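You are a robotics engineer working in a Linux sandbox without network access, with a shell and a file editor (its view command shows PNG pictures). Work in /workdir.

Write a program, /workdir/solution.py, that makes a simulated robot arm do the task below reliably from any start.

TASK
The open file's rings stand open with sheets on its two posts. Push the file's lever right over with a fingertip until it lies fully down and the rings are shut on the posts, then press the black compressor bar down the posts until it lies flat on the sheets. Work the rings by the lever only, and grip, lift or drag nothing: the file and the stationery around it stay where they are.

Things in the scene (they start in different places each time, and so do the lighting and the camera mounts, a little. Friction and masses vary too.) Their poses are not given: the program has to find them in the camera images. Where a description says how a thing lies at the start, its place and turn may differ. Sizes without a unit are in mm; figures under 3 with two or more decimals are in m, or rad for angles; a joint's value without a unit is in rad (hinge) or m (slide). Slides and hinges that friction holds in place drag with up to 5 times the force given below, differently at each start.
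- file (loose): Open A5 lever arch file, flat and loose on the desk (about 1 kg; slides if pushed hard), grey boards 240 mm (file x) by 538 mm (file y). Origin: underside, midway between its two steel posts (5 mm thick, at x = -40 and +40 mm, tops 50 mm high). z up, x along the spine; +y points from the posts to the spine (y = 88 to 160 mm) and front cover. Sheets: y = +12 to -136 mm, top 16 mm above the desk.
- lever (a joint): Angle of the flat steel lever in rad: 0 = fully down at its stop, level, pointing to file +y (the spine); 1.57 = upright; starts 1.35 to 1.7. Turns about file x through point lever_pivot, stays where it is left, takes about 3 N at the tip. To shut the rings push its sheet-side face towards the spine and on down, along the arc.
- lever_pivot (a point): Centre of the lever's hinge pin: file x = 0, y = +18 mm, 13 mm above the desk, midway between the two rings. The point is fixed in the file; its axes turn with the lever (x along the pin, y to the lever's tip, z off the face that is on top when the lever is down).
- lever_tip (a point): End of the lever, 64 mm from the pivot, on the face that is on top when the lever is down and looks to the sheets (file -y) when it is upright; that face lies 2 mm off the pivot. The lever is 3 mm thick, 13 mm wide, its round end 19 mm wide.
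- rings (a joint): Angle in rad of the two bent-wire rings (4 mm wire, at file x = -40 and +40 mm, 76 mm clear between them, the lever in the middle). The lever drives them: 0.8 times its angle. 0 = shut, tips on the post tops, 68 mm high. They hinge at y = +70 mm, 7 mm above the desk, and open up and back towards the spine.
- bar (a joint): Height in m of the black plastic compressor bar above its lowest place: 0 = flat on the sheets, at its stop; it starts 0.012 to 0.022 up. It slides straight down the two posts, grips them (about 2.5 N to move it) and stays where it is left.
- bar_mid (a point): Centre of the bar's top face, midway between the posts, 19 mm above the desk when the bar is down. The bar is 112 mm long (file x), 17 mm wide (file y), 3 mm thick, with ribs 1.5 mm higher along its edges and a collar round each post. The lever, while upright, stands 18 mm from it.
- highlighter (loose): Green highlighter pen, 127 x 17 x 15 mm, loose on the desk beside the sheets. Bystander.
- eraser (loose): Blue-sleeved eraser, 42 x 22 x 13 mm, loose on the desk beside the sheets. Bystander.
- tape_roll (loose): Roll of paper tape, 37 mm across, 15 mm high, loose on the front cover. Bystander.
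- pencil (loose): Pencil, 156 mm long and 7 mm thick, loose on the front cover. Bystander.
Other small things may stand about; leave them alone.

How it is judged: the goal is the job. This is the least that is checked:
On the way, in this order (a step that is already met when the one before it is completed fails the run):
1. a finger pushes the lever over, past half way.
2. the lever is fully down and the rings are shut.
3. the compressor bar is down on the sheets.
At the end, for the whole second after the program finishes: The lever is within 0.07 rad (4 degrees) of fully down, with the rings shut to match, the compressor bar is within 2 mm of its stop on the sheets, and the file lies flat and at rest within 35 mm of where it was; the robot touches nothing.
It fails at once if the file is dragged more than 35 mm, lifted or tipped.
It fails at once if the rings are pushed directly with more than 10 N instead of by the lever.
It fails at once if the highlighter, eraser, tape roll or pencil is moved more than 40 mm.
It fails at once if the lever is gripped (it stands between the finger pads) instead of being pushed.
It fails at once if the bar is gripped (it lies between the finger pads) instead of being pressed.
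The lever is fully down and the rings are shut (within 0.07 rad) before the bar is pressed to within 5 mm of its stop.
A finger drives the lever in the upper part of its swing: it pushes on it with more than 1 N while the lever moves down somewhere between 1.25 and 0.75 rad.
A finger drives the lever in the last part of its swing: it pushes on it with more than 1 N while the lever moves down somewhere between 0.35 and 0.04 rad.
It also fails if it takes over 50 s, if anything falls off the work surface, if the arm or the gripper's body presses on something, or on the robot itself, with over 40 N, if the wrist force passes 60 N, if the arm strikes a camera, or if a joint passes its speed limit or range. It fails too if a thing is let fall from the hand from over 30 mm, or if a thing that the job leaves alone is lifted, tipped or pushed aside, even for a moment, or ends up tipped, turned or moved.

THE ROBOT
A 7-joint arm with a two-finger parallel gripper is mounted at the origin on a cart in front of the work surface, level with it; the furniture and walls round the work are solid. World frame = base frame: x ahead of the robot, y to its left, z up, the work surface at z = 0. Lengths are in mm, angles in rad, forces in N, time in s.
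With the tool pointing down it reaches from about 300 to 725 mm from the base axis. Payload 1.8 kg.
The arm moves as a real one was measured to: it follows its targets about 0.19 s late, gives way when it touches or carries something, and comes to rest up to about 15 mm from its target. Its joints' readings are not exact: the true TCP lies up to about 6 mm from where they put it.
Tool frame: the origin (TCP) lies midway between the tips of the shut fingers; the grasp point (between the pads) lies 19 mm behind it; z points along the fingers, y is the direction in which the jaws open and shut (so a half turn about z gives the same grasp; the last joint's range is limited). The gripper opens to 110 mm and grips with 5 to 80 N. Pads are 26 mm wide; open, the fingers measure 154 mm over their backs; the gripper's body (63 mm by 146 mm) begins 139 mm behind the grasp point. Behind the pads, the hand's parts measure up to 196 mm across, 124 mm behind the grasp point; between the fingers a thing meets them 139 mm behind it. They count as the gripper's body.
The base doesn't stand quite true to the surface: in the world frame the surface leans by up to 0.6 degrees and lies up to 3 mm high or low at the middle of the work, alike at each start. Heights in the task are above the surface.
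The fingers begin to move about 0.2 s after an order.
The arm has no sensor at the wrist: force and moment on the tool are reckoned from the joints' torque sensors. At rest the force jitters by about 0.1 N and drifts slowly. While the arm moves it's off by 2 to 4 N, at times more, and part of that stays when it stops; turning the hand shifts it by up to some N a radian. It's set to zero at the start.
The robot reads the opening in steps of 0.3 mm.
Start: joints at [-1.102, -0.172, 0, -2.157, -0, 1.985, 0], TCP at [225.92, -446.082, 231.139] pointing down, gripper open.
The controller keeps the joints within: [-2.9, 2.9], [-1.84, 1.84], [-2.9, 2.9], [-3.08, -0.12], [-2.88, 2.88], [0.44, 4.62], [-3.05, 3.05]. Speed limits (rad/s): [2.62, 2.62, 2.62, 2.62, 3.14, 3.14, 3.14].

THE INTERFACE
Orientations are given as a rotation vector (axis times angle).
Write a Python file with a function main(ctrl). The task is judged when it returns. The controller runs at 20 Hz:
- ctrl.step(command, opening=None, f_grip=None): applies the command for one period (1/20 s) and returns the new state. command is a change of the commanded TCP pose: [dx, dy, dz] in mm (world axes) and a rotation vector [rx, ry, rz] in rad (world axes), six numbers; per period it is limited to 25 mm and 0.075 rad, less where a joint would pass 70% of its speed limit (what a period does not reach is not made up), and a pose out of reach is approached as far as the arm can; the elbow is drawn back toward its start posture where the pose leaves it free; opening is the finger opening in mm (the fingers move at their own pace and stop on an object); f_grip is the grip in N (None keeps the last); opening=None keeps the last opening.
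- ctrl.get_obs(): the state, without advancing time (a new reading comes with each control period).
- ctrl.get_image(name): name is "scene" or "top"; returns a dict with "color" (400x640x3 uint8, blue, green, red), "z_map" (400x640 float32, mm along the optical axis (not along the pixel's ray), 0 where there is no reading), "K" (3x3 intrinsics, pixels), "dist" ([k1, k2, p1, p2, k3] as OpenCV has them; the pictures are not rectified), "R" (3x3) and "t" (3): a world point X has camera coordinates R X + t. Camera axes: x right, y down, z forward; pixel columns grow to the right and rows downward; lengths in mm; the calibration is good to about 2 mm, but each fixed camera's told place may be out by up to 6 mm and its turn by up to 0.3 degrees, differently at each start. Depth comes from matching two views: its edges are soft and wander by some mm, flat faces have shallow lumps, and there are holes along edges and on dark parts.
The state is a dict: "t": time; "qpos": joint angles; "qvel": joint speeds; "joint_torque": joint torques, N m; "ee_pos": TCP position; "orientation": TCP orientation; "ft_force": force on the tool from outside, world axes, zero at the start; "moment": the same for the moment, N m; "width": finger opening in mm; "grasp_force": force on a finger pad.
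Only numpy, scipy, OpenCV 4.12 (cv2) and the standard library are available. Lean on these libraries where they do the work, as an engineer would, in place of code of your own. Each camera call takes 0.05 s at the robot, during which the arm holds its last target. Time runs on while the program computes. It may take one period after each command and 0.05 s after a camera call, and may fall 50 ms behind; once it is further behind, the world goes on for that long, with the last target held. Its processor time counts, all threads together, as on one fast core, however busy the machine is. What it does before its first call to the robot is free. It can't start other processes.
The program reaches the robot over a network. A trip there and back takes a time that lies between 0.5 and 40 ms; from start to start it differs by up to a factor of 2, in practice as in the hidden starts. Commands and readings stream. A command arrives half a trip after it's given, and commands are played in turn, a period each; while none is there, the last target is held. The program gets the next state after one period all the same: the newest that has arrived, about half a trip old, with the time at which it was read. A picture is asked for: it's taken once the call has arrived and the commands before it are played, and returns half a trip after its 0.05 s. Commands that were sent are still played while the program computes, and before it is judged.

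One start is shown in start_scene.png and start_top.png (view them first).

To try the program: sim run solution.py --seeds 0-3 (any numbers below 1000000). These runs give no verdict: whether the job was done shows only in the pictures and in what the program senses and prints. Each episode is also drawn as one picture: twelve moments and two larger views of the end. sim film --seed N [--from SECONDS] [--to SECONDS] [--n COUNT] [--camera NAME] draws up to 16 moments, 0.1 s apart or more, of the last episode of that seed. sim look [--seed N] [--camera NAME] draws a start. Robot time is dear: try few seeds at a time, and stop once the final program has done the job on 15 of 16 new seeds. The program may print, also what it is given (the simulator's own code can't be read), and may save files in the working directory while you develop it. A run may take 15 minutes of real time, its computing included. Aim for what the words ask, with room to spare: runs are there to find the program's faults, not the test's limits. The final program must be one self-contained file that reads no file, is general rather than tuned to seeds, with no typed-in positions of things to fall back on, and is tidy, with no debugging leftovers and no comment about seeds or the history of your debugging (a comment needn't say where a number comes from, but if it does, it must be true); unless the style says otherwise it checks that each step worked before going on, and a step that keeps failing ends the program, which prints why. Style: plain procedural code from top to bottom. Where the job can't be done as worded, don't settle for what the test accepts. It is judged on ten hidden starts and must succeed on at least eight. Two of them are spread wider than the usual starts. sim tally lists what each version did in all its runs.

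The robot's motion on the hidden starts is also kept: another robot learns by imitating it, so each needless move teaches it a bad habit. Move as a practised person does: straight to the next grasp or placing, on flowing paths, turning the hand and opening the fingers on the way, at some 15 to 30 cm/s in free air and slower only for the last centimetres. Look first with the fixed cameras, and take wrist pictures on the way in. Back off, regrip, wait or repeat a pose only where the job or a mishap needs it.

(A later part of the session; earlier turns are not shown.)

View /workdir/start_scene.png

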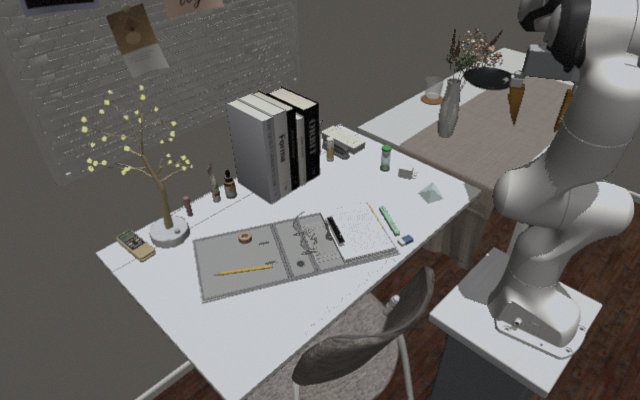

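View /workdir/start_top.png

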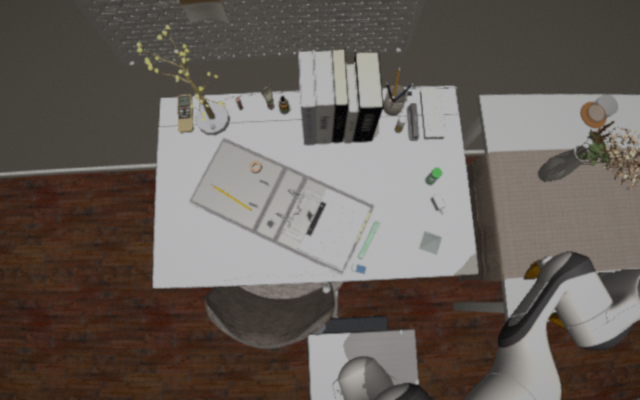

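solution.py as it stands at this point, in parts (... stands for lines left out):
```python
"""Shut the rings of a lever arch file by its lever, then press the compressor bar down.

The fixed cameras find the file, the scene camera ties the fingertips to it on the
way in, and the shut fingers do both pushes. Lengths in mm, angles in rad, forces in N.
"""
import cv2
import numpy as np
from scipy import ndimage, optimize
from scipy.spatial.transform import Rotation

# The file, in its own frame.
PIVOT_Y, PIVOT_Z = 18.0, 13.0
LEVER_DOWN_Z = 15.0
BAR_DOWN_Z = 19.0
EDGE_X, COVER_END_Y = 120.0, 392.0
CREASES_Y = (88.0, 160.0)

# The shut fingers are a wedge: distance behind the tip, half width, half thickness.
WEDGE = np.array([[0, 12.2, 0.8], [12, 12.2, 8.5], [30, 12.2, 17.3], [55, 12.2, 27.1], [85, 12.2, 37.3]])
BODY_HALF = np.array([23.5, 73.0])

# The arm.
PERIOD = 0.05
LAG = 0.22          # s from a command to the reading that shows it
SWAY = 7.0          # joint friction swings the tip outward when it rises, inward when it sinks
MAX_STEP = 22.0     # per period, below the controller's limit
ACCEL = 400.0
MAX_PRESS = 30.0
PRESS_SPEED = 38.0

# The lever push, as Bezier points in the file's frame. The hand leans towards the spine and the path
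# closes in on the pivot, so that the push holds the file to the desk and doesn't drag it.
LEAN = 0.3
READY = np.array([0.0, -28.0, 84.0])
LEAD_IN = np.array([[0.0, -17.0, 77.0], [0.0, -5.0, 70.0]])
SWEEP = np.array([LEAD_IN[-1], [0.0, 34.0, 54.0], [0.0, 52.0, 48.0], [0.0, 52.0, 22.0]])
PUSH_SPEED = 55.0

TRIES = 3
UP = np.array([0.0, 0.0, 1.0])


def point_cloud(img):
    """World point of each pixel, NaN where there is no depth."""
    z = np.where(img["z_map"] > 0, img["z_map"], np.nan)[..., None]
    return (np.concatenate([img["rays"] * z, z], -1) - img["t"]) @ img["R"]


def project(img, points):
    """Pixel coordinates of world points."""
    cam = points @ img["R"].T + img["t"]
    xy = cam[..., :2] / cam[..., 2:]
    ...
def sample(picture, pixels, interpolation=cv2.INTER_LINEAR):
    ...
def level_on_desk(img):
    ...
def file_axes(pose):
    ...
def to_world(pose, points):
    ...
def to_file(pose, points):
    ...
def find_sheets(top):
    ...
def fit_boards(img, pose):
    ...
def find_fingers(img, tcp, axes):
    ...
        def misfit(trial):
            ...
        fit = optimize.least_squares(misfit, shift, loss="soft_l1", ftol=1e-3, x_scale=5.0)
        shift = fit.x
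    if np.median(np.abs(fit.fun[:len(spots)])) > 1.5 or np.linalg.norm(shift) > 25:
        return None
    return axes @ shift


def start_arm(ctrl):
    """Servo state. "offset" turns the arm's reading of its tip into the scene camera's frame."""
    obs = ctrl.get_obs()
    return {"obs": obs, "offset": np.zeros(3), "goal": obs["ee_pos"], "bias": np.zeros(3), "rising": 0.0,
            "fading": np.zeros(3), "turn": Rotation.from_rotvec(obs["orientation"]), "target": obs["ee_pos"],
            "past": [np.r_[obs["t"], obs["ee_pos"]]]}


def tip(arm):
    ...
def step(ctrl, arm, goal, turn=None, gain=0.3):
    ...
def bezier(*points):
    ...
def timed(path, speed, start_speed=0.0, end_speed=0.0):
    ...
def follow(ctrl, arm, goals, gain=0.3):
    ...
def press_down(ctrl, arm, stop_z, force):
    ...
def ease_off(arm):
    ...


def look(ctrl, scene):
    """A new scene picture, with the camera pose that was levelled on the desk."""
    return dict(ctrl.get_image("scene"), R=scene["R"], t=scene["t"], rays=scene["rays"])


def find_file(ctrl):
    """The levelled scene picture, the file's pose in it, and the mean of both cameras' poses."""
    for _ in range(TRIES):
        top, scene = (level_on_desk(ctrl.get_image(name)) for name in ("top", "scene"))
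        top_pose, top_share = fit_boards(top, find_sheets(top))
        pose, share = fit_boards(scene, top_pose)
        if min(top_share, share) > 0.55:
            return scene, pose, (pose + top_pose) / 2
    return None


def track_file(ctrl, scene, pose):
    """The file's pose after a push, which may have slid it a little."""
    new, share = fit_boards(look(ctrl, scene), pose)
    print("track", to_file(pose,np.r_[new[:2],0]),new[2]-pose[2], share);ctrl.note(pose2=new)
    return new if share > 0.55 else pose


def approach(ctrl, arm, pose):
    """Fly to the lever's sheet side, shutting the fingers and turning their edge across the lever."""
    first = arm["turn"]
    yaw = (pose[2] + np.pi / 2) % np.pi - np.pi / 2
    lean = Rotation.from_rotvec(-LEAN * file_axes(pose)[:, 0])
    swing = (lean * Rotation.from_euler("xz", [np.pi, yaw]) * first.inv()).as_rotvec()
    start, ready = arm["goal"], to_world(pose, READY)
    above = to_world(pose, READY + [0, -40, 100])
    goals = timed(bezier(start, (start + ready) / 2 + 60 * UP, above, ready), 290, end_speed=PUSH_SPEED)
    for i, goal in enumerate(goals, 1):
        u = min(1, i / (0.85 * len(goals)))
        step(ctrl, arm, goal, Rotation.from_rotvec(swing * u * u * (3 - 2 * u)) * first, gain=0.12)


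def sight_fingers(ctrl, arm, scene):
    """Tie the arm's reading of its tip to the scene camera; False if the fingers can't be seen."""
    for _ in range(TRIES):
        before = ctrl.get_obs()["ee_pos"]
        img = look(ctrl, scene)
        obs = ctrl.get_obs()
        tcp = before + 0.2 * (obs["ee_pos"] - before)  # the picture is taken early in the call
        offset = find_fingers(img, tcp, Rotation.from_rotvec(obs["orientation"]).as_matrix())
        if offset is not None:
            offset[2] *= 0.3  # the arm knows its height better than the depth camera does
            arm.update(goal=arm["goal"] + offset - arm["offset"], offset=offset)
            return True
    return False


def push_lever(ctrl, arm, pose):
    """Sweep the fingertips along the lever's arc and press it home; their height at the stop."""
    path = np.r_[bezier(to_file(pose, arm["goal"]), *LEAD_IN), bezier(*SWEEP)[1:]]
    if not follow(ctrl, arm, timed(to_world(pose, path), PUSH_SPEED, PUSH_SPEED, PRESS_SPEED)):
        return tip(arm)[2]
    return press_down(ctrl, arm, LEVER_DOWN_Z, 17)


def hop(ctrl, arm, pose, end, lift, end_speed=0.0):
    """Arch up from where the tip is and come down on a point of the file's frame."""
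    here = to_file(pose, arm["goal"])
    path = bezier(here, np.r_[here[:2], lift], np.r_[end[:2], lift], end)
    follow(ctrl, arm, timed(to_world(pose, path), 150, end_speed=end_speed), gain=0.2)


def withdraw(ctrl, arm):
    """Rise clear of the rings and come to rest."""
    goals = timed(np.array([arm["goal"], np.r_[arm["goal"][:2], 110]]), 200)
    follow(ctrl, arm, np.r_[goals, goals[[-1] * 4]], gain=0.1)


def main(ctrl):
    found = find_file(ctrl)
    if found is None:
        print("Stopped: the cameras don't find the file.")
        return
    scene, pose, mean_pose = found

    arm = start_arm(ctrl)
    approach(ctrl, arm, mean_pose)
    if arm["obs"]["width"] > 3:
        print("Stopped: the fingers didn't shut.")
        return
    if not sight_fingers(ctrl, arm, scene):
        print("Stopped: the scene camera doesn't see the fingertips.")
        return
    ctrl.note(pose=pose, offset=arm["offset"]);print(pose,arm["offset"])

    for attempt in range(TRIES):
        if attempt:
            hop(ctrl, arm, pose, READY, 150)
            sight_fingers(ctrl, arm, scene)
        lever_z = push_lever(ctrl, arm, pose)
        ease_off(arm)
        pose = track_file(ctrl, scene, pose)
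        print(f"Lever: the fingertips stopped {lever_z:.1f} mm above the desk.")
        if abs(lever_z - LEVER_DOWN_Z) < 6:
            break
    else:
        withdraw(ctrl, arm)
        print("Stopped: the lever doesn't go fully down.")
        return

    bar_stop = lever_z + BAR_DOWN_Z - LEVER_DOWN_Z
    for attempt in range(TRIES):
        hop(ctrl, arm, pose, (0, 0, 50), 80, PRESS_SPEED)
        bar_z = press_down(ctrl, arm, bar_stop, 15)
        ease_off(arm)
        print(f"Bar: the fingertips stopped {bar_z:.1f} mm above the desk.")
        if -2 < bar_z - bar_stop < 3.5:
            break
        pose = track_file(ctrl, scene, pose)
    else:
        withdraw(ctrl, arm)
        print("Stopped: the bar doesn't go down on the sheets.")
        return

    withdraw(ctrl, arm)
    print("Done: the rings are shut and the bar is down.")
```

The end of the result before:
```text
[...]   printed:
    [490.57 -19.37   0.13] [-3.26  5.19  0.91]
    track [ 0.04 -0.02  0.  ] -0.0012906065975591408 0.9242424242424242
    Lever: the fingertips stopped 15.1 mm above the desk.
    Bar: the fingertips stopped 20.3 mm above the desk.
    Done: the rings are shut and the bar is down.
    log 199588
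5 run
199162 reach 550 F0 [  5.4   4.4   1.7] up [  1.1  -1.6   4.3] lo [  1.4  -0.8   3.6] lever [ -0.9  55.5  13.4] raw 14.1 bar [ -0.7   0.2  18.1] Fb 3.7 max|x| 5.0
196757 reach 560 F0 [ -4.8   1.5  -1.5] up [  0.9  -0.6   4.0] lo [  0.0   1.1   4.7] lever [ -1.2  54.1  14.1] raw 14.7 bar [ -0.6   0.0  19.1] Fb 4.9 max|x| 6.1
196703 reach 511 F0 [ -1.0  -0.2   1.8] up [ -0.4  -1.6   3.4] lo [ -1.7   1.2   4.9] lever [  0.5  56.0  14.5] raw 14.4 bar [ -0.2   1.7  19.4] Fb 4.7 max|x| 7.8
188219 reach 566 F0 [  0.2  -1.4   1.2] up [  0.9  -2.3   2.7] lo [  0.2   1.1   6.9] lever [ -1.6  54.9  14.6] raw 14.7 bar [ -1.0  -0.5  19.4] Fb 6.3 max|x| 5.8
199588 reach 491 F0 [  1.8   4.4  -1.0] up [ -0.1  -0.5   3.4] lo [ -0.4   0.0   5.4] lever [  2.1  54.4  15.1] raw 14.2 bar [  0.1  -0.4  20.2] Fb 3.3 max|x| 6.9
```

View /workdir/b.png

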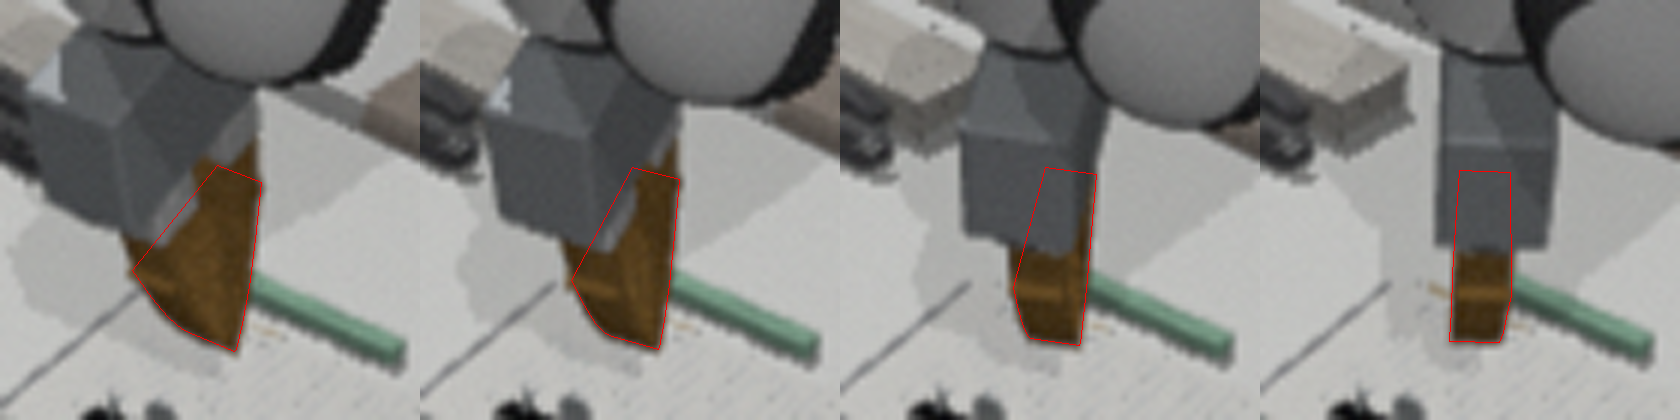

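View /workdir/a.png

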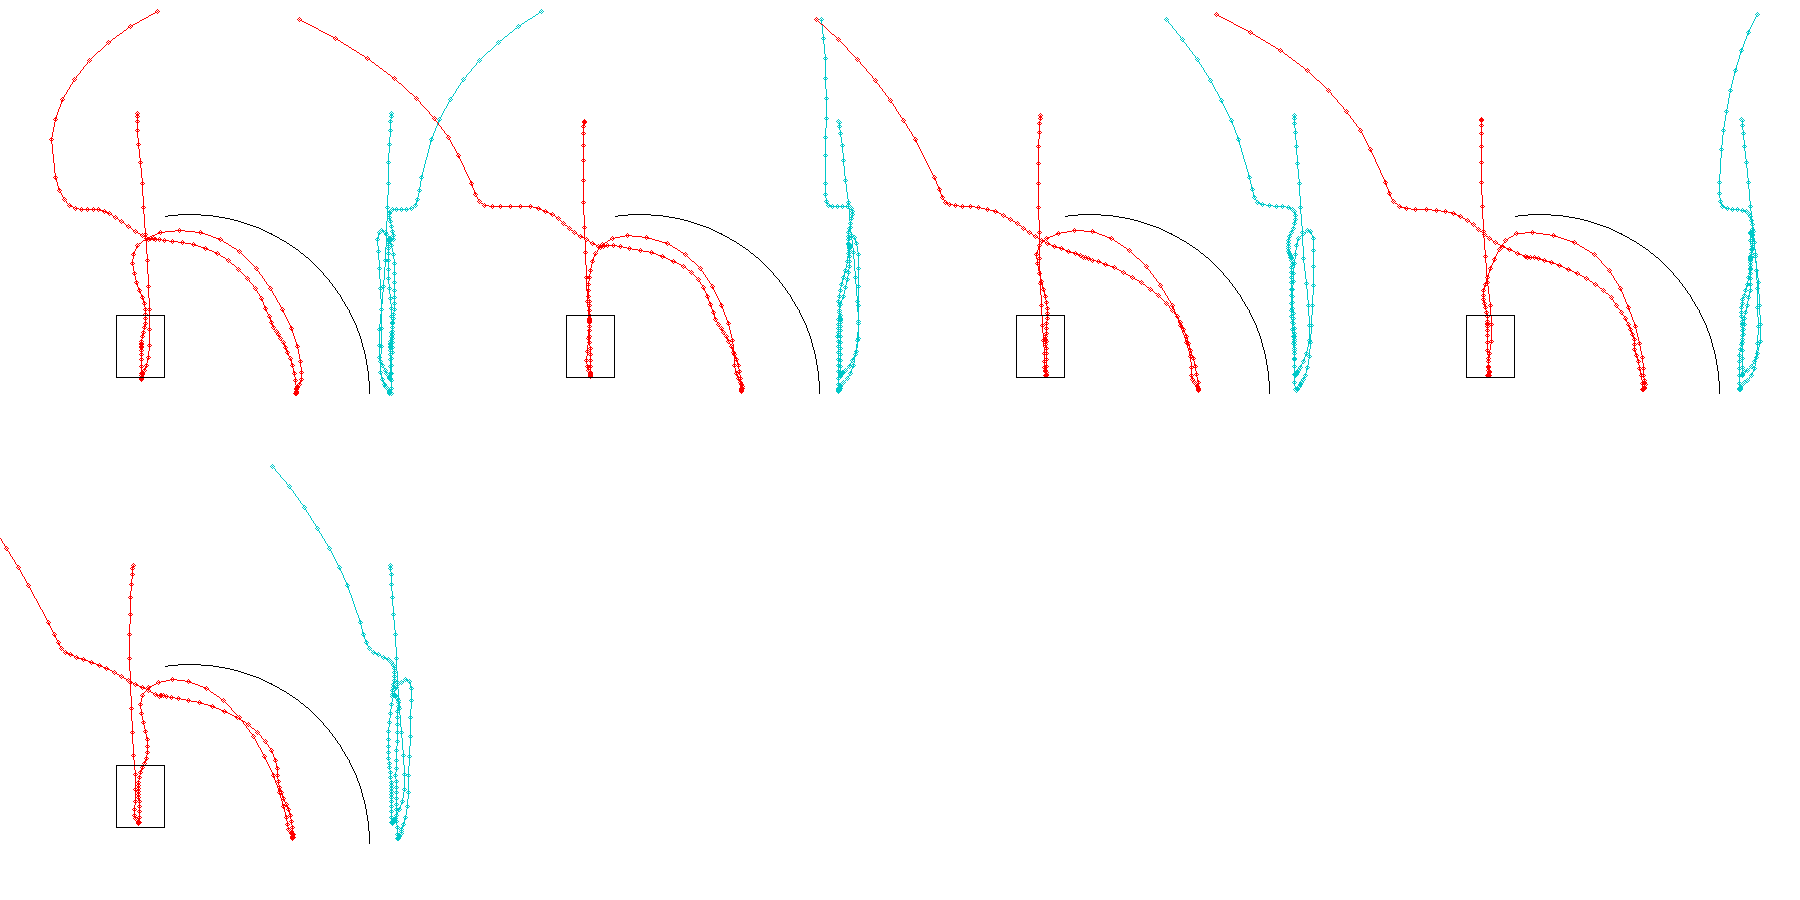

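```bash
cd /workdir; python3 - <<'E'
s=open('solution.py').read()
head_end=s.index('def point_cloud');mid=s[head_end:s.index('def start_arm')]
head='''"""Shut the rings of a lever arch file by its lever, then press the compressor bar down.

The fixed cameras find the file, the scene camera ties the fingertips to it on the way in,
and the shut fingers do both pushes. Lengths in mm, angles in rad, forces in N.
"""
import cv2
import numpy as np
from scipy import ndimage, optimize
from scipy.spatial.transform import Rotation

UP = np.array([0.0, 0.0, 1.0])
TRIES = 3

# The file, in its own frame.
LEVER_DOWN_Z = 15.0
BAR_DOWN_Z = 19.0
EDGE_X, COVER_END_Y = 120.0, 392.0
CREASES_Y = (88.0, 160.0)
MIN_SHARE = 0.55  # of the boards' lines that must fit for a pose to count

# The hand as the camera sees it. The shut fingers are a wedge; rows are
# distance behind the tip, half width, half thickness.
WEDGE = np.array([[0, 12.2, 0.8], [12, 12.2, 8.5], [30, 12.2, 17.3], [55, 12.2, 27.1], [85, 12.2, 37.3]])
BODY_HALF = np.array([23.5, 73.0])

# The arm.
PERIOD = 0.05
LAG = 0.22       # s from a command to the reading that shows it
SWAY = 7.0       # joint friction swings the tip outward when it rises, inward when it sinks
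MAX_STEP = 22.0  # per period, below the controller's limit
ACCEL = 400.0
FLY_SPEED, HOP_SPEED, PUSH_SPEED, PRESS_SPEED = 290.0, 160.0, 55.0, 38.0
STOP_FORCE = 16.0  # more than it takes to move the lever or the bar
MAX_FORCE = 30.0
STOP_TOLERANCE = 5.0

# The lever push, as Bezier points in the file's frame. The hand leans towards the spine and the path
# closes in on the pivot, so that the push holds the file to the desk and doesn't drag it.
LEAN = 0.3
READY = np.array([0.0, -28.0, 84.0])
LEAD_IN = np.array([[0.0, -17.0, 77.0], [0.0, -5.0, 70.0]])
SWEEP = np.array([LEAD_IN[-1], [0.0, 34.0, 54.0], [0.0, 52.0, 48.0], [0.0, 52.0, 22.0]])
ABOVE_BAR = np.array([0.0, 0.0, 50.0])


'''
tail='''def find_file(ctrl):
    """The levelled scene picture, the file's pose in it and the mean of both cameras' poses; or None."""
    for _ in range(TRIES):
        top, scene = (level_on_desk(ctrl.get_image(name)) for name in ("top", "scene"))
        top_pose, top_share = fit_boards(top, find_sheets(top))
        pose, share = fit_boards(scene, top_pose)
        if min(top_share, share) > MIN_SHARE:
            return scene, pose, (pose + top_pose) / 2
    return None


def look(ctrl, scene):
    """A new scene picture, with the camera pose that was levelled on the desk."""
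    return dict(ctrl.get_image("scene"), R=scene["R"], t=scene["t"], rays=scene["rays"])


def track_file(ctrl, scene, pose):
    """The file's pose after a push, which may have slid it; the old pose if the hand hides too much."""
    new, share = fit_boards(look(ctrl, scene), pose)
    return new if share > MIN_SHARE else pose


def sight_fingers(ctrl, arm, scene):
    """Tie the arm's reading of its tip to the scene camera; False if the fingers can't be seen."""
    for _ in range(TRIES):
        before = ctrl.get_obs()["ee_pos"]
        img = look(ctrl, scene)
        obs = ctrl.get_obs()
        tcp = before + 0.2 * (obs["ee_pos"] - before)  # the picture is taken early in the call
        offset = find_fingers(img, tcp, Rotation.from_rotvec(obs["orientation"]).as_matrix())
        if offset is not None:
            offset[2] *= 0.3  # the arm knows its height better than the depth camera does
            arm.update(goal=arm["goal"] + offset - arm["offset"], offset=offset)
            return True
    return False


def start_arm(ctrl):
    """The servo's state."""
    obs = ctrl.get_obs()
    return {
        "obs": obs,
        "offset": np.zeros(3),                            # from the arm's readings to the scene camera's frame
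        "goal": obs["ee_pos"],                            # where the tip should be, in the camera's frame
        "target": obs["ee_pos"],                          # the controller's commanded position
        "turn": Rotation.from_rotvec(obs["orientation"]),  # and orientation
        "past": [np.r_[obs["t"], obs["ee_pos"]]],         # recent times and commands
        "bias": np.zeros(3),                              # how far the tip falls short of its commands
        "rising": 0.0,                                    # +1 after the tip has risen, -1 after it has sunk
        "fading": np.zeros(3),                            # what is left of the last press
    }


def tip(arm):
    return arm["obs"]["ee_pos"] + arm["offset"]


def step(ctrl, arm, goal, gain, turn=None):
    """One period towards a goal for the tip, making up for the arm's friction and give."""
    turn = arm["turn"] if turn is None else turn
    rising = np.clip(arm["rising"] + (goal[2] - arm["goal"][2]) / 8, -1, 1)
    fading = 0.45 * arm["fading"]
    wanted = goal - arm["offset"] + arm["bias"]
    outward = np.r_[goal[:2], 0] / np.linalg.norm(goal[:2])
    move = wanted + fading - SWAY * rising * outward - arm["target"]
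    move *= MAX_STEP / max(MAX_STEP, np.linalg.norm(move))
    obs = ctrl.step(np.r_[move, (turn * arm["turn"].inv()).as_rotvec()], opening=0, f_grip=40)
    past = arm["past"][-10:] + [np.r_[obs["t"], wanted]]
    times, *axes = np.transpose(past)
    shortfall = [np.interp(obs["t"] - LAG, times, axis) for axis in axes] - obs["ee_pos"]
    bias = np.clip(arm["bias"] + gain * (shortfall - arm["bias"]), -40, 40)
    arm.update(obs=obs, goal=goal, target=arm["target"] + move, turn=turn, past=past, bias=bias,
               rising=rising, fading=fading)


def bezier(*points):
    u = np.linspace(0, 1, 60)[:, None]
    while len(points) > 1:
        points = [a + (b - a) * u for a, b in zip(points, points[1:])]
    return points[0]


def timed(path, speed, start_speed=0.0, end_speed=0.0):
    """Points of a polyline, one per period, at a speed that ramps up and down."""
    length = np.r_[0, np.cumsum(np.linalg.norm(np.diff(path, axis=0), axis=1))]
    s = np.linspace(0, length[-1], 400)
    mid = (s[1:] + s[:-1]) / 2
    squared = np.minimum(start_speed ** 2 + 2 * ACCEL * mid, end_speed ** 2 + 2 * ACCEL * (s[-1] - mid))
    t = np.r_[0, np.cumsum(np.diff(s) / np.minimum(speed, np.sqrt(squared)))]
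    at = np.interp(np.linspace(0, t[-1], int(np.ceil(t[-1] / PERIOD)) + 1)[1:], t, s)
    return np.stack([np.interp(at, length, axis) for axis in path.T], 1)


def approach(ctrl, arm, pose):
    """Fly to the lever's sheet side, shutting the fingers and turning their edge across the lever."""
    first = arm["turn"]
    yaw = (pose[2] + np.pi / 2) % np.pi - np.pi / 2
    lean = Rotation.from_rotvec(-LEAN * file_axes(pose)[:, 0])
    swing = (lean * Rotation.from_euler("xz", [np.pi, yaw]) * first.inv()).as_rotvec()
    start, above, ready = arm["goal"], to_world(pose, READY + [0, -40, 100]), to_world(pose, READY)
    goals = timed(bezier(start, (start + ready) / 2 + 60 * UP, above, ready), FLY_SPEED, end_speed=PUSH_SPEED)
    for i, goal in enumerate(goals, 1):
        u = min(1, i / (0.85 * len(goals)))
        step(ctrl, arm, goal, 0.12, Rotation.from_rotvec(swing * u * u * (3 - 2 * u)) * first)


def hop(ctrl, arm, pose, end, lift, end_speed):
    """Arch up from where the tip is and come down on a point of the file's frame."""
    here = to_file(pose, arm["goal"])
    path = bezier(here, np.r_[here[:2], lift], np.r_[end[:2], lift], end)
    for goal in timed(to_world(pose, path), HOP_SPEED, end_speed=end_speed):
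        step(ctrl, arm, goal, 0.2)


def sweep_lever(ctrl, arm, pose):
    """Push the lever over until it is nearly level, or until something blocks it."""
    path = np.r_[bezier(to_file(pose, arm["goal"]), *LEAD_IN), bezier(*SWEEP)[1:]]
    for goal in timed(to_world(pose, path), PUSH_SPEED, PUSH_SPEED, PRESS_SPEED):
        step(ctrl, arm, goal, 0.3)
        if np.linalg.norm(arm["obs"]["ft_force"]) > MAX_FORCE:
            break


def press_down(ctrl, arm, stop_z):
    """Press straight down until the tip stands still on a stop near stop_z; return its height."""
    heights = [tip(arm)[2]]
    for _ in range(80):
        force = arm["obs"]["ft_force"]
        still = len(heights) > 3 and heights[-4] - heights[-1] < 0.8
        on_stop = still and force[2] > STOP_FORCE and heights[-1] < stop_z + STOP_TOLERANCE
        if on_stop or np.linalg.norm(force) > MAX_FORCE or heights[-1] < stop_z - STOP_TOLERANCE:
            break
        if force[2] > 5:  # in contact: load the soft arm faster, and don't push sideways
            step(ctrl, arm, arm["goal"] - 1.4 * PRESS_SPEED * PERIOD * UP, 0)
        else:
            step(ctrl, arm, arm["goal"] - PRESS_SPEED * PERIOD * UP, np.array([0.3, 0.3, 0]))
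        heights.append(tip(arm)[2])

    # The next move starts where the tip stands, and the load fades as it begins.
    here = tip(arm)
    arm.update(goal=here, fading=arm["goal"] + arm["bias"] - here, bias=np.zeros(3),
               past=[np.r_[arm["obs"]["t"], arm["obs"]["ee_pos"]]])
    return here[2]


def withdraw(ctrl, arm):
    """Rise clear of the lever and the rings."""
    for goal in timed(np.array([arm["goal"], np.r_[arm["goal"][:2], 120]]), HOP_SPEED):
        step(ctrl, arm, goal, 0.1)


def main(ctrl):
    found = find_file(ctrl)
    if found is None:
        print("Stopped: the cameras don't find the file.")
        return
    scene, pose, mean_pose = found

    arm = start_arm(ctrl)
    approach(ctrl, arm, mean_pose)
    if arm["obs"]["width"] > 3:
        print("Stopped: the fingers didn't shut.")
        return
    if not sight_fingers(ctrl, arm, scene):
        print("Stopped: the scene camera doesn't see the fingertips.")
        return

    for attempt in range(TRIES):
        if attempt:
            hop(ctrl, arm, pose, READY, 150, PUSH_SPEED)
            sight_fingers(ctrl, arm, scene)
        sweep_lever(ctrl, arm, pose)
        lever_z = press_down(ctrl, arm, LEVER_DOWN_Z)
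        pose = track_file(ctrl, scene, pose)
        print(f"Lever: the fingertips stopped {lever_z:.1f} mm above the desk.")
        if abs(lever_z - LEVER_DOWN_Z) < STOP_TOLERANCE:
            break
    else:
        withdraw(ctrl, arm)
        print("Stopped: the lever doesn't go fully down.")
        return

    # The lever's stop gives the height of the bar's. The fingertips may rest on a rib, a little higher.
    bar_stop = lever_z + BAR_DOWN_Z - LEVER_DOWN_Z
    for attempt in range(TRIES):
        if attempt:
            pose = track_file(ctrl, scene, pose)
            sight_fingers(ctrl, arm, scene)
        hop(ctrl, arm, pose, ABOVE_BAR, 80, PRESS_SPEED)
        bar_z = press_down(ctrl, arm, bar_stop)
        print(f"Bar: the fingertips stopped {bar_z:.1f} mm above the desk.")
        if -0.7 < bar_z - bar_stop < 3.2:
            break
    else:
        withdraw(ctrl, arm)
        print("Stopped: the bar doesn't go down on the sheets.")
        return

    withdraw(ctrl, arm)
    print("Done: the rings are shut and the bar is down.")
'''
a=tail.index('    return {\n');b=tail.index('    }\n')
lines=tail[a:b].split('\n')
lines=[(l.split('#')[0].rstrip().ljust(60)+'# '+l.split('# ')[1]) if '#' in l else l for l in lines]
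tail=tail[:a]+'\n'.join(lines)+tail[b:]
open('solution.py','w').write(head+mid+tail)
E
sed -n 40,215p solution.py; awk 'length>120' solution.py
cat solution.py > e3.py; cat >> e3.py <<'E'

_sw,_hop=sweep_lever,hop;N={'s':0,'h':0}
def sweep_lever(ctrl,arm,pose):
    N['s']+=1
    _sw(ctrl,arm,np.r_[to_world(pose,[22,0,0])[:2],pose[2]] if N['s']==1 else pose)
def hop(ctrl,arm,pose,end,lift,v):
    if end is ABOVE_BAR:
        N['h']+=1
        if N['h']==1: end=end+[0,-24,0]
    _hop(ctrl,arm,pose,end,lift,v)
E
sim run e3.py --seeds 12
```

```text
READY = np.array([0.0, -28.0, 84.0])
LEAD_IN = np.array([[0.0, -17.0, 77.0], [0.0, -5.0, 70.0]])
SWEEP = np.array([LEAD_IN[-1], [0.0, 34.0, 54.0], [0.0, 52.0, 48.0], [0.0, 52.0, 22.0]])
ABOVE_BAR = np.array([0.0, 0.0, 50.0])


def point_cloud(img):
    """World point of each pixel, NaN where there is no depth."""
    z = np.where(img["z_map"] > 0, img["z_map"], np.nan)[..., None]
    return (np.concatenate([img["rays"] * z, z], -1) - img["t"]) @ img["R"]


def project(img, points):
    """Pixel coordinates of world points."""
    cam = points @ img["R"].T + img["t"]
    xy = cam[..., :2] / cam[..., 2:]
    r2 = (xy ** 2).sum(-1, keepdims=True)
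    k1, k2, _, _, k3 = img["dist"]
    xy = xy * (1 + r2 * (k1 + r2 * (k2 + r2 * k3)))
    return xy * np.diag(img["K"])[:2] + img["K"][:2, 2]


def sample(picture, pixels, interpolation=cv2.INTER_LINEAR):
    return cv2.remap(picture.astype(np.float32), pixels.astype(np.float32), None, interpolation)


def level_on_desk(img):
    """The picture with its camera pose corrected so that the desk lies at z = 0."""
    h, w = img["z_map"].shape
    pixels = np.indices((h, w), np.float32)[::-1].reshape(2, -1).T
    img = dict(img, rays=cv2.undistortPoints(pixels[:, None].copy(), img["K"], img["dist"]).reshape(h, w, 2))
    pts = point_cloud(img)[::3, ::3].reshape(-1, 3)
    pts = pts[(np.abs(pts[:, 2]) < 25) & (np.abs(pts[:, 0] - 550) < 250) & (np.abs(pts[:, 1]) < 600)]
    centre = np.r_[pts[:, :2].mean(0), 0]
    design = np.c_[(pts - centre)[:, :2], np.ones(len(pts))]
    keep = np.ones(len(pts), bool)
    for tolerance in (10, 6, 5, 4, 4):
        plane = np.linalg.lstsq(design[keep], pts[keep, 2], rcond=None)[0]
        keep = np.abs(design @ plane - pts[:, 2]) < tolerance
    tilt = Rotation.from_rotvec([plane[1], -plane[0], 0]).as_matrix()
    shift = centre + plane[2] * UP - tilt @ centre
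    return dict(img, R=img["R"] @ tilt, t=img["t"] + img["R"] @ shift)


def file_axes(pose):
    return Rotation.from_euler("z", pose[2]).as_matrix()


def to_world(pose, points):
    return np.asarray(points, float) @ file_axes(pose).T + [pose[0], pose[1], 0]


def to_file(pose, points):
    return (points - [pose[0], pose[1], 0]) @ file_axes(pose)


def find_sheets(top):
    """Rough file pose (x, y, yaw): match the sheets and the raised bar to the height map."""
    cell, half, mid_y = 5, 32, -50
    x, y = np.meshgrid(np.arange(200, 950, cell), np.arange(-550, 750, cell), indexing="ij")
    pixels = project(top, np.stack([x, y, np.full(x.shape, 20)], -1))
    height = sample(point_cloud(top)[..., 2], pixels, cv2.INTER_NEAREST)
    height = np.nan_to_num(height, nan=8)
    height[(height < -15) | (height > 45)] = -15
    u, v = (np.indices((2 * half + 1,) * 2) - half) * cell
    matches = []
    for yaw in np.radians(np.arange(0, 360, 5)):
        fx = u * np.cos(yaw) + v * np.sin(yaw)
        fy = v * np.cos(yaw) - u * np.sin(yaw) + mid_y
        model = np.full(fx.shape, 2, np.float32)
        model[(np.abs(fx) < 105) & (fy > -136) & (fy < 12)] = 16
        model[(np.abs(fx) < 56) & (np.abs(fy) < 8.5)] = 34
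        mask = ((np.abs(fx) < 125) & (np.abs(fy - mid_y) < 100)).astype(np.float32)
        cost, _, (j, i), _ = cv2.minMaxLoc(cv2.matchTemplate(height, model, cv2.TM_SQDIFF, mask=mask))
        mid = (x[i + half, j + half], y[i + half, j + half], yaw)
        matches.append((cost / mask.sum(), *to_world(mid, [0, -mid_y, 0])[:2], yaw))
    return np.array(min(matches)[1:])


def fit_boards(img, pose):
    """Refine the file pose on the boards' outer edges and dark creases; also the share that fits."""
    # Short pieces of those lines: x, y, z, the normal, and whether it is a crease.
    marks = np.array([(side * EDGE_X, y, 1.5, side, 0, 0, 0) for side in (-1, 1) for y in range(40, 380, 20)]
                     + [(x, COVER_END_Y, 1.5, 0, 1, 0, 0) for x in range(-100, 101, 20)]
                     + [(x, y, 2.5, 0, 1, 0, 1) for y in CREASES_Y for x in range(-100, 101, 20)])
    world = to_world(pose, marks[:, :3])
    depth = sample(img["z_map"], project(img, world[None]), cv2.INTER_NEAREST)[0]
    marks = marks[np.abs(depth - (world @ img["R"].T + img["t"])[:, 2]) < 30]
    spot, normal, crease = marks[:, :3], marks[:, 3:6], marks[:, 6:] > 0
    if np.abs(normal[:, :2]).sum(0).min() < 8:
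        return pose, 0.0
    design = np.c_[normal[:, :2], np.cross(spot, normal)[:, 2] / 100]
    grey = np.log(cv2.cvtColor(img["color"], cv2.COLOR_BGR2GRAY).astype(np.float32) + 5)
    for reach in (30, 8):
        across = np.arange(-reach - 8, reach + 8.1, 0.5)
        along = np.linspace(-9, 9, 5)
        patch = (spot[:, None, None] + normal[:, None, None] * across[:, None, None]
                 + normal[:, None, None, [1, 0, 2]] * along[:, None])
        pixels = project(img, to_world(pose, patch.reshape(len(spot), -1, 3)))
        profile = sample(grey, pixels).reshape(patch.shape[:3]).mean(2)
        profile = ndimage.gaussian_filter1d(profile, 3, axis=1)
        dark_line = np.minimum(profile[:, :-32], profile[:, 32:]) - profile[:, 16:-16]
        brighter_outside = profile[:, 20:-12] - profile[:, 12:-20]
        found = across[16:-16][np.where(crease, dark_line, brighter_outside).argmax(1)]
        change = np.zeros(3)
        for loss in ("soft_l1", "cauchy"):
            fit = optimize.least_squares(lambda c: design @ c - found, change, lambda c: design.copy(),
                                         loss=loss, f_scale=1.5, xtol=1e-3)
            change = fit.x
        pose = np.r_[to_world(pose, [change[0], change[1], 0])[:2], pose[2] + change[2] / 100]
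    return pose, np.mean(np.abs(fit.fun) < 2.5)


def find_fingers(img, tcp, axes):
    """Where the camera sees the shut fingertips, less where the arm says they are; None if unseen."""
    u, v = np.round(project(img, tcp)).astype(int)
    left, upper = max(u - 45, 0), max(v - 80, 0)
    crop = np.s_[upper:v + 15, left:u + 45]
    local = (point_cloud(dict(img, z_map=img["z_map"][crop], rays=img["rays"][crop])) - tcp) @ axes
    solid = ndimage.binary_erosion(np.isfinite(local[..., 0]), np.ones((3, 3)))
    near = solid & (np.abs(local[..., :2]) < [55, 95]).all(-1)
    on_fingers = near & (local[..., 2] < -25) & (local[..., 2] > -85) & (np.abs(local[..., 0]) < 30)
    on_fingers = ndimage.binary_erosion(on_fingers, border_value=1)
    fingers, body = local[on_fingers], local[near & (local[..., 2] < -170) & (local[..., 2] > -210)]
    corners = np.array([(a * w, b * t, -h) for h, w, t in WEDGE for a in (-1, 1) for b in (-1, 1)])

    # The fingers are orange: red beyond what the light's own tint gives to grey things.
    blue, _, red = cv2.split(img["color"][crop].astype(np.float32) + 1)
    orange = red - blue * np.median(red / blue)
    expected = cv2.convexHull((project(img, corners @ axes.T + tcp) - [left, upper]).astype(np.int32))
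    level = np.percentile(orange[cv2.fillConvexPoly(np.zeros_like(orange), expected, 1) > 0], 80)
    if level < 6 or len(fingers) + len(body) < 100:
        return None
    orange = np.minimum(orange, 0.85 * level)

    # Fit the wedge's outline to the edge of the orange, and its faces and the body's to the depth.
    shift = np.zeros(3)
    for reach in (8, 3):
        pixels = project(img, (corners + shift) @ axes.T + tcp)
        hull = cv2.convexHull(pixels.astype(np.float32), returnPoints=False)[:, 0]
        spots, normals = [], []
        for i, j in zip(hull, np.roll(hull, -1)):
            du, dv = pixels[j] - pixels[i]
            length = np.hypot(du, dv)
            if min(corners[i, 2], corners[j, 2]) > -WEDGE[-1, 0]:
                for share in np.arange(0.35, length, 0.7) / length:
                    spots.append(corners[i] + share * (corners[j] - corners[i]))
                    normals.append([dv / length, -du / length])
        spots, normals = np.array(spots), np.array(normals)
        across = np.arange(-reach, reach + 0.1, 0.2)
        probes = project(img, (spots + shift) @ axes.T + tcp)[:, None] + normals[:, None] * across[:, None]
        profile = sample(orange, probes - [left, upper])
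        edge = probes[np.arange(len(spots)), ndimage.gaussian_filter1d(profile, 4, axis=1, order=1).argmin(1)]

        def misfit(trial):
            outline = ((project(img, (spots + trial) @ axes.T + tcp) - edge) * normals).sum(1)
            pts = fingers - trial
            half = np.stack([np.interp(-pts[:, 2], WEDGE[:, 0], WEDGE[:, k]) for k in (1, 2)], 1)
            return np.r_[2.4 * outline, 0.3 * (np.abs(pts[:, :2]) - half).max(1),
                         0.2 * (np.abs(body - trial)[:, :2] - BODY_HALF).max(1)]

        fit = optimize.least_squares(misfit, shift, loss="soft_l1", ftol=1e-3, x_scale=5.0)
        shift = fit.x
    if np.median(np.abs(fit.fun[:len(spots)])) > 1.5 or np.linalg.norm(shift) > 25:
        return None
    return axes @ shift


def find_file(ctrl):
    """The levelled scene picture, the file's pose in it and the mean of both cameras' poses; or None."""
    for _ in range(TRIES):
        top, scene = (level_on_desk(ctrl.get_image(name)) for name in ("top", "scene"))
        top_pose, top_share = fit_boards(top, find_sheets(top))
        pose, share = fit_boards(scene, top_pose)
        if min(top_share, share) > MIN_SHARE:
            return scene, pose, (pose + top_pose) / 2
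seed 12: ran (18.29 s, 0.21 s of it while the program computed)
  peaks (forces smoothed over 0.04 s; joint_speed as a share of its limit): {'wrist_N': 20.37, 'joint_speed': 0.3}
  printed:
    Lever: the fingertips stopped 9.3 mm above the desk.
    Lever: the fingertips stopped 14.3 mm above the desk.
    Bar: the fingertips stopped 16.0 mm above the desk.
    Bar: the fingertips stopped 19.3 mm above the desk.
    Done: the rings are shut and the bar is down.
seed 12 drawn, picture: /workdir/pics/film_35_12.png
1 run
```

```bash
cd /workdir; python3 - <<'E'
s=open('solution.py').read()
s=s.replace("STOP_TOLERANCE = 5.0","STOP_TOLERANCE = 3.5")
s=s.replace('''        def misfit(trial):
''','''        def misfit(trial):
            """Outline errors in about mm, then the noisier depth errors with less weight."""
''')
s=s.replace('''    """The picture with its camera pose corrected so that the desk lies at z = 0."""''','''    """The picture with its pixels' rays, and its camera pose corrected so that the desk lies at z = 0."""''')
open('solution.py','w').write(s)
E
sim run solution.py --seeds 1000-1007 | grep -v drawn
```

```text
seed 1000: ran (11.78 s, 0.22 s of it while the program computed)
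  peaks (forces smoothed over 0.04 s; joint_speed as a share of its limit): {'wrist_N': 20.2, 'joint_speed': 0.27}
  printed:
    Lever: the fingertips stopped 13.5 mm above the desk.
    Bar: the fingertips stopped 18.8 mm above the desk.
    Done: the rings are shut and the bar is down.
seed 1001: ran (10.49 s, 0.23 s of it while the program computed)
  peaks (forces smoothed over 0.04 s; joint_speed as a share of its limit): {'wrist_N': 22.2, 'joint_speed': 0.2}
  printed:
    Lever: the fingertips stopped 12.2 mm above the desk.
    Bar: the fingertips stopped 17.2 mm above the desk.
    Done: the rings are shut and the bar is down.
seed 1002: ran (11.83 s, 0.22 s of it while the program computed)
  peaks (forces smoothed over 0.04 s; joint_speed as a share of its limit): {'wrist_N': 18.46, 'joint_speed': 0.28}
  printed:
    Lever: the fingertips stopped 14.6 mm above the desk.
    Bar: the fingertips stopped 20.0 mm above the desk.
    Done: the rings are shut and the bar is down.
seed 1003: ran (10.34 s, 0.23 s of it while the program computed)
  peaks (forces smoothed over 0.04 s; joint_speed as a share of its limit): {'wrist_N': 25.25, 'joint_speed': 0.25}
  printed:
    Lever: the fingertips stopped 13.8 mm above the desk.
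    Bar: the fingertips stopped 18.8 mm above the desk.
    Done: the rings are shut and the bar is down.
seed 1004: ran (10.22 s, 0.21 s of it while the program computed)
  peaks (forces smoothed over 0.04 s; joint_speed as a share of its limit): {'wrist_N': 21.54, 'joint_speed': 0.22}
  printed:
    Lever: the fingertips stopped 14.6 mm above the desk.
    Bar: the fingertips stopped 19.5 mm above the desk.
    Done: the rings are shut and the bar is down.
seed 1005: ran (11.24 s, 0.2 s of it while the program computed)
  peaks (forces smoothed over 0.04 s; joint_speed as a share of its limit): {'wrist_N': 20.95, 'joint_speed': 0.23}
  printed:
    Lever: the fingertips stopped 13.4 mm above the desk.
    Bar: the fingertips stopped 18.6 mm above the desk.
    Done: the rings are shut and the bar is down.
seed 1006: ran (11.56 s, 0.22 s of it while the program computed)
  peaks (forces smoothed over 0.04 s; joint_speed as a share of its limit): {'wrist_N': 24.37, 'joint_speed': 0.23}
  printed:
    Lever: the fingertips stopped 13.3 mm above the desk.
    Bar: the fingertips stopped 18.5 mm above the desk.
    Done: the rings are shut and the bar is down.
seed 1007: ran (11.69 s, 0.2 s of it while the program computed)
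  peaks (forces smoothed over 0.04 s; joint_speed as a share of its limit): {'wrist_N': 23.61, 'joint_speed': 0.27}
  printed:
    Lever: the fingertips stopped 14.1 mm above the desk.
    Bar: the fingertips stopped 19.3 mm above the desk.
    Done: the rings are shut and the bar is down.
8 run
```

```bash
cd /workdir; python3 - <<'E'
s=open('solution.py').read()
s=s.replace("STOP_TOLERANCE = 3.5\n","STOP_GIVE = 1.0  # how much lower the tip reads under that force\nSTOP_TOLERANCE = 3.5\n")
s=s.replace('''    for attempt in range(TRIES):
        if attempt:
            hop(ctrl, arm, pose, READY''','''    lever_stop = LEVER_DOWN_Z - STOP_GIVE
    for attempt in range(TRIES):
        if attempt:
            hop(ctrl, arm, pose, READY''')
s=s.replace("press_down(ctrl, arm, LEVER_DOWN_Z)","press_down(ctrl, arm, lever_stop)").replace("abs(lever_z - LEVER_DOWN_Z)","abs(lever_z - lever_stop)")
s=s.replace("STOP_FORCE = 16.0  # more than it takes to move the lever or the bar\nMAX_FORCE = 30.0\n","MAX_FORCE = 30.0\nSTOP_FORCE = 16.0  # more than it takes to move the lever or the bar\n").replace("STOP_GIVE = 1.0  #","STOP_GIVE = 1.0    #")
open('solution.py','w').write(s)
E
sim run solution.py --seeds 2000-2015 > final.txt; grep -v drawn final.txt | paste - - - - - - | sed -E 's/ +/ /g; s/peaks \(.*limit\)//; s/the fingertips stopped//g; s/above the desk.//g; s/, 0\.[0-9]+ s of it while the program computed//'; sim tally | tail -4
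python3 - <<'E'
import cv2,numpy as np,re
fs=re.findall(r'picture: (\S+)',open('/workdir/final.txt').read());print(len(fs),fs[0])
L=[cv2.resize(cv2.imread(f)[820:1060,730:1050],None,fx=1.5,fy=1.5,interpolation=cv2.INTER_CUBIC) for f in fs]
L+=[L[0]*0]*(-len(L)%4)
cv2.imwrite('/workdir/a.png',np.vstack([np.hstack(L[i:i+4]) for i in range(0,len(L),4)]))
E
```

View /workdir/a.png

```text
seed 2000: ran (10.36 s)	 : {'wrist_N': 23.62, 'joint_speed': 0.26}	 printed:	 Lever:  14.4 mm 	 Bar:  19.4 mm 	 Done: the rings are shut and the bar is down.
seed 2001: ran (9.67 s)	 : {'wrist_N': 20.5, 'joint_speed': 0.17}	 printed:	 Lever:  14.0 mm 	 Bar:  19.3 mm 	 Done: the rings are shut and the bar is down.
seed 2002: ran (11.13 s)	 : {'wrist_N': 19.7, 'joint_speed': 0.31}	 printed:	 Lever:  15.1 mm 	 Bar:  20.2 mm 	 Done: the rings are shut and the bar is down.
seed 2003: ran (11.53 s)	 : {'wrist_N': 22.75, 'joint_speed': 0.28}	 printed:	 Lever:  14.2 mm 	 Bar:  19.6 mm 	 Done: the rings are shut and the bar is down.
seed 2004: ran (10.83 s)	 : {'wrist_N': 20.78, 'joint_speed': 0.2}	 printed:	 Lever:  13.2 mm 	 Bar:  18.5 mm 	 Done: the rings are shut and the bar is down.
seed 2005: ran (11.52 s)	 : {'wrist_N': 22.85, 'joint_speed': 0.23}	 printed:	 Lever:  13.7 mm 	 Bar:  19.1 mm 	 Done: the rings are shut and the bar is down.
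seed 2006: ran (10.87 s)	 : {'wrist_N': 21.76, 'joint_speed': 0.29}	 printed:	 Lever:  15.0 mm 	 Bar:  19.8 mm 	 Done: the rings are shut and the bar is down.
seed 2007: ran (9.94 s)	 : {'wrist_N': 22.55, 'joint_speed': 0.2}	 printed:	 Lever:  14.9 mm 	 Bar:  19.3 mm 	 Done: the rings are shut and the bar is down.
seed 2008: ran (10.37 s)	 : {'wrist_N': 21.0, 'joint_speed': 0.24}	 printed:	 Lever:  14.0 mm 	 Bar:  19.0 mm 	 Done: the rings are shut and the bar is down.
seed 2009: ran (10.46 s)	 : {'wrist_N': 23.37, 'joint_speed': 0.22}	 printed:	 Lever:  14.2 mm 	 Bar:  19.1 mm 	 Done: the rings are shut and the bar is down.
seed 2010: ran (11.11 s)	 : {'wrist_N': 18.56, 'joint_speed': 0.31}	 printed:	 Lever:  14.9 mm 	 Bar:  19.7 mm 	 Done: the rings are shut and the bar is down.
seed 2011: ran (11.31 s)	 : {'wrist_N': 20.75, 'joint_speed': 0.24}	 printed:	 Lever:  14.1 mm 	 Bar:  19.5 mm 	 Done: the rings are shut and the bar is down.
seed 2012: ran (11.32 s)	 : {'wrist_N': 21.73, 'joint_speed': 0.23}	 printed:	 Lever:  13.8 mm 	 Bar:  19.0 mm 	 Done: the rings are shut and the bar is down.
seed 2013: ran (11.07 s)	 : {'wrist_N': 24.41, 'joint_speed': 0.22}	 printed:	 Lever:  13.8 mm 	 Bar:  18.8 mm 	 Done: the rings are shut and the bar is down.
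seed 2014: ran (10.83 s)	 : {'wrist_N': 19.97, 'joint_speed': 0.3}	 printed:	 Lever:  14.6 mm 	 Bar:  19.2 mm 	 Done: the rings are shut and the bar is down.
seed 2015: ran (10.78 s)	 : {'wrist_N': 22.26, 'joint_speed': 0.29}	 printed:	 Lever:  14.7 mm 	 Bar:  18.9 mm 	 Done: the rings are shut and the bar is down.
16 run					
version 9, dev.py: 5 runs, on seeds 20,23,25,53,56; peak wrist force 22 N, highest fall 0 mm, largest shift of a thing to be left alone 1 mm
version 10, e3.py: 1 runs, on seeds 12; peak wrist force 20 N, highest fall 0 mm, largest shift of a thing to be left alone 0 mm
version 11, solution.py: 8 runs, on seeds 1000-1007; peak wrist force 25 N, highest fall 0 mm, largest shift of a thing to be left alone 1 mm
version 12, solution.py as it stands: 16 runs, on seeds 2000-2015; peak wrist force 24 N, highest fall 0 mm, largest shift of a thing to be left alone 2 mm
16 /workdir/pics/film_59_2000.png
```

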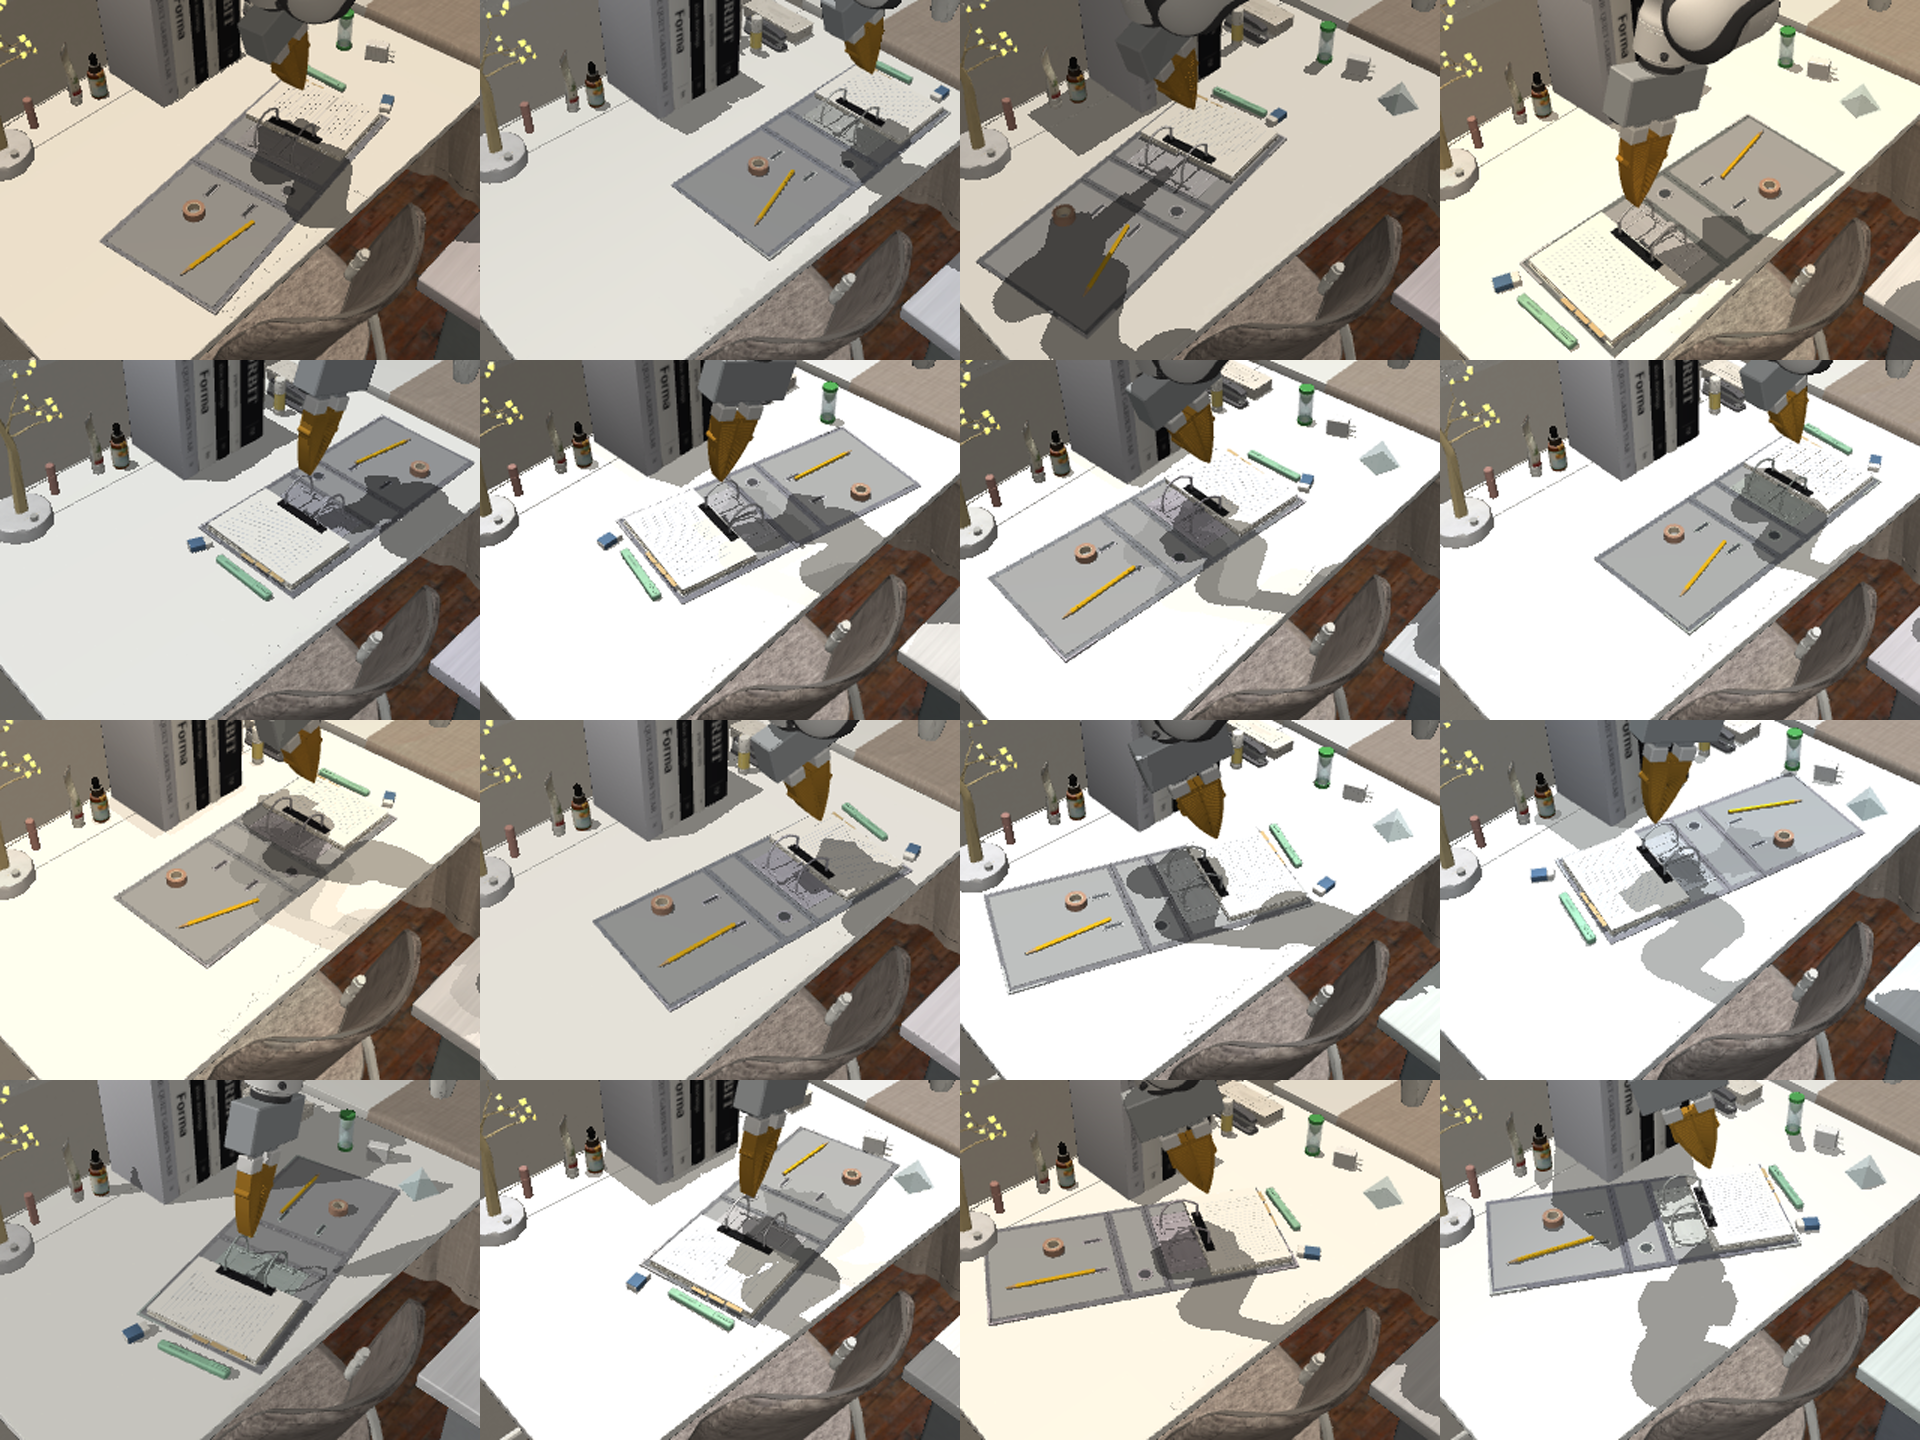

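```bash
cd /workdir; grep -nEi "note|seed|pickle|open\(|debug|print" solution.py; wc -l solution.py; mkdir -p dev && mv cap.py v*.py e?.py ev.py per.py idn.py fit.py fv.py tv.py pv.py wf.py zz.py sm.py show.py dev.py wrap.txt out.txt final.txt a.png b.png data dev/; ls; sim tally | tail -1
```

```text
364:        print("Stopped: the cameras don't find the file.")
371:        print("Stopped: the fingers didn't shut.")
374:        print("Stopped: the scene camera doesn't see the fingertips.")
385:        print(f"Lever: the fingertips stopped {lever_z:.1f} mm above the desk.")
390:        print("Stopped: the lever doesn't go fully down.")
401:        print(f"Bar: the fingertips stopped {bar_z:.1f} mm above the desk.")
406:        print("Stopped: the bar doesn't go down on the sheets.")
410:    print("Done: the rings are shut and the bar is down.")
410 solution.py
dev
pics
solution.py
start_scene.png
start_top.png
version 12, solution.py as it stands: 16 runs, on seeds 2000-2015; peak wrist force 24 N, highest fall 0 mm, largest shift of a thing to be left alone 2 mm
mv: cannot stat 'ev.py': No such file or directory
```

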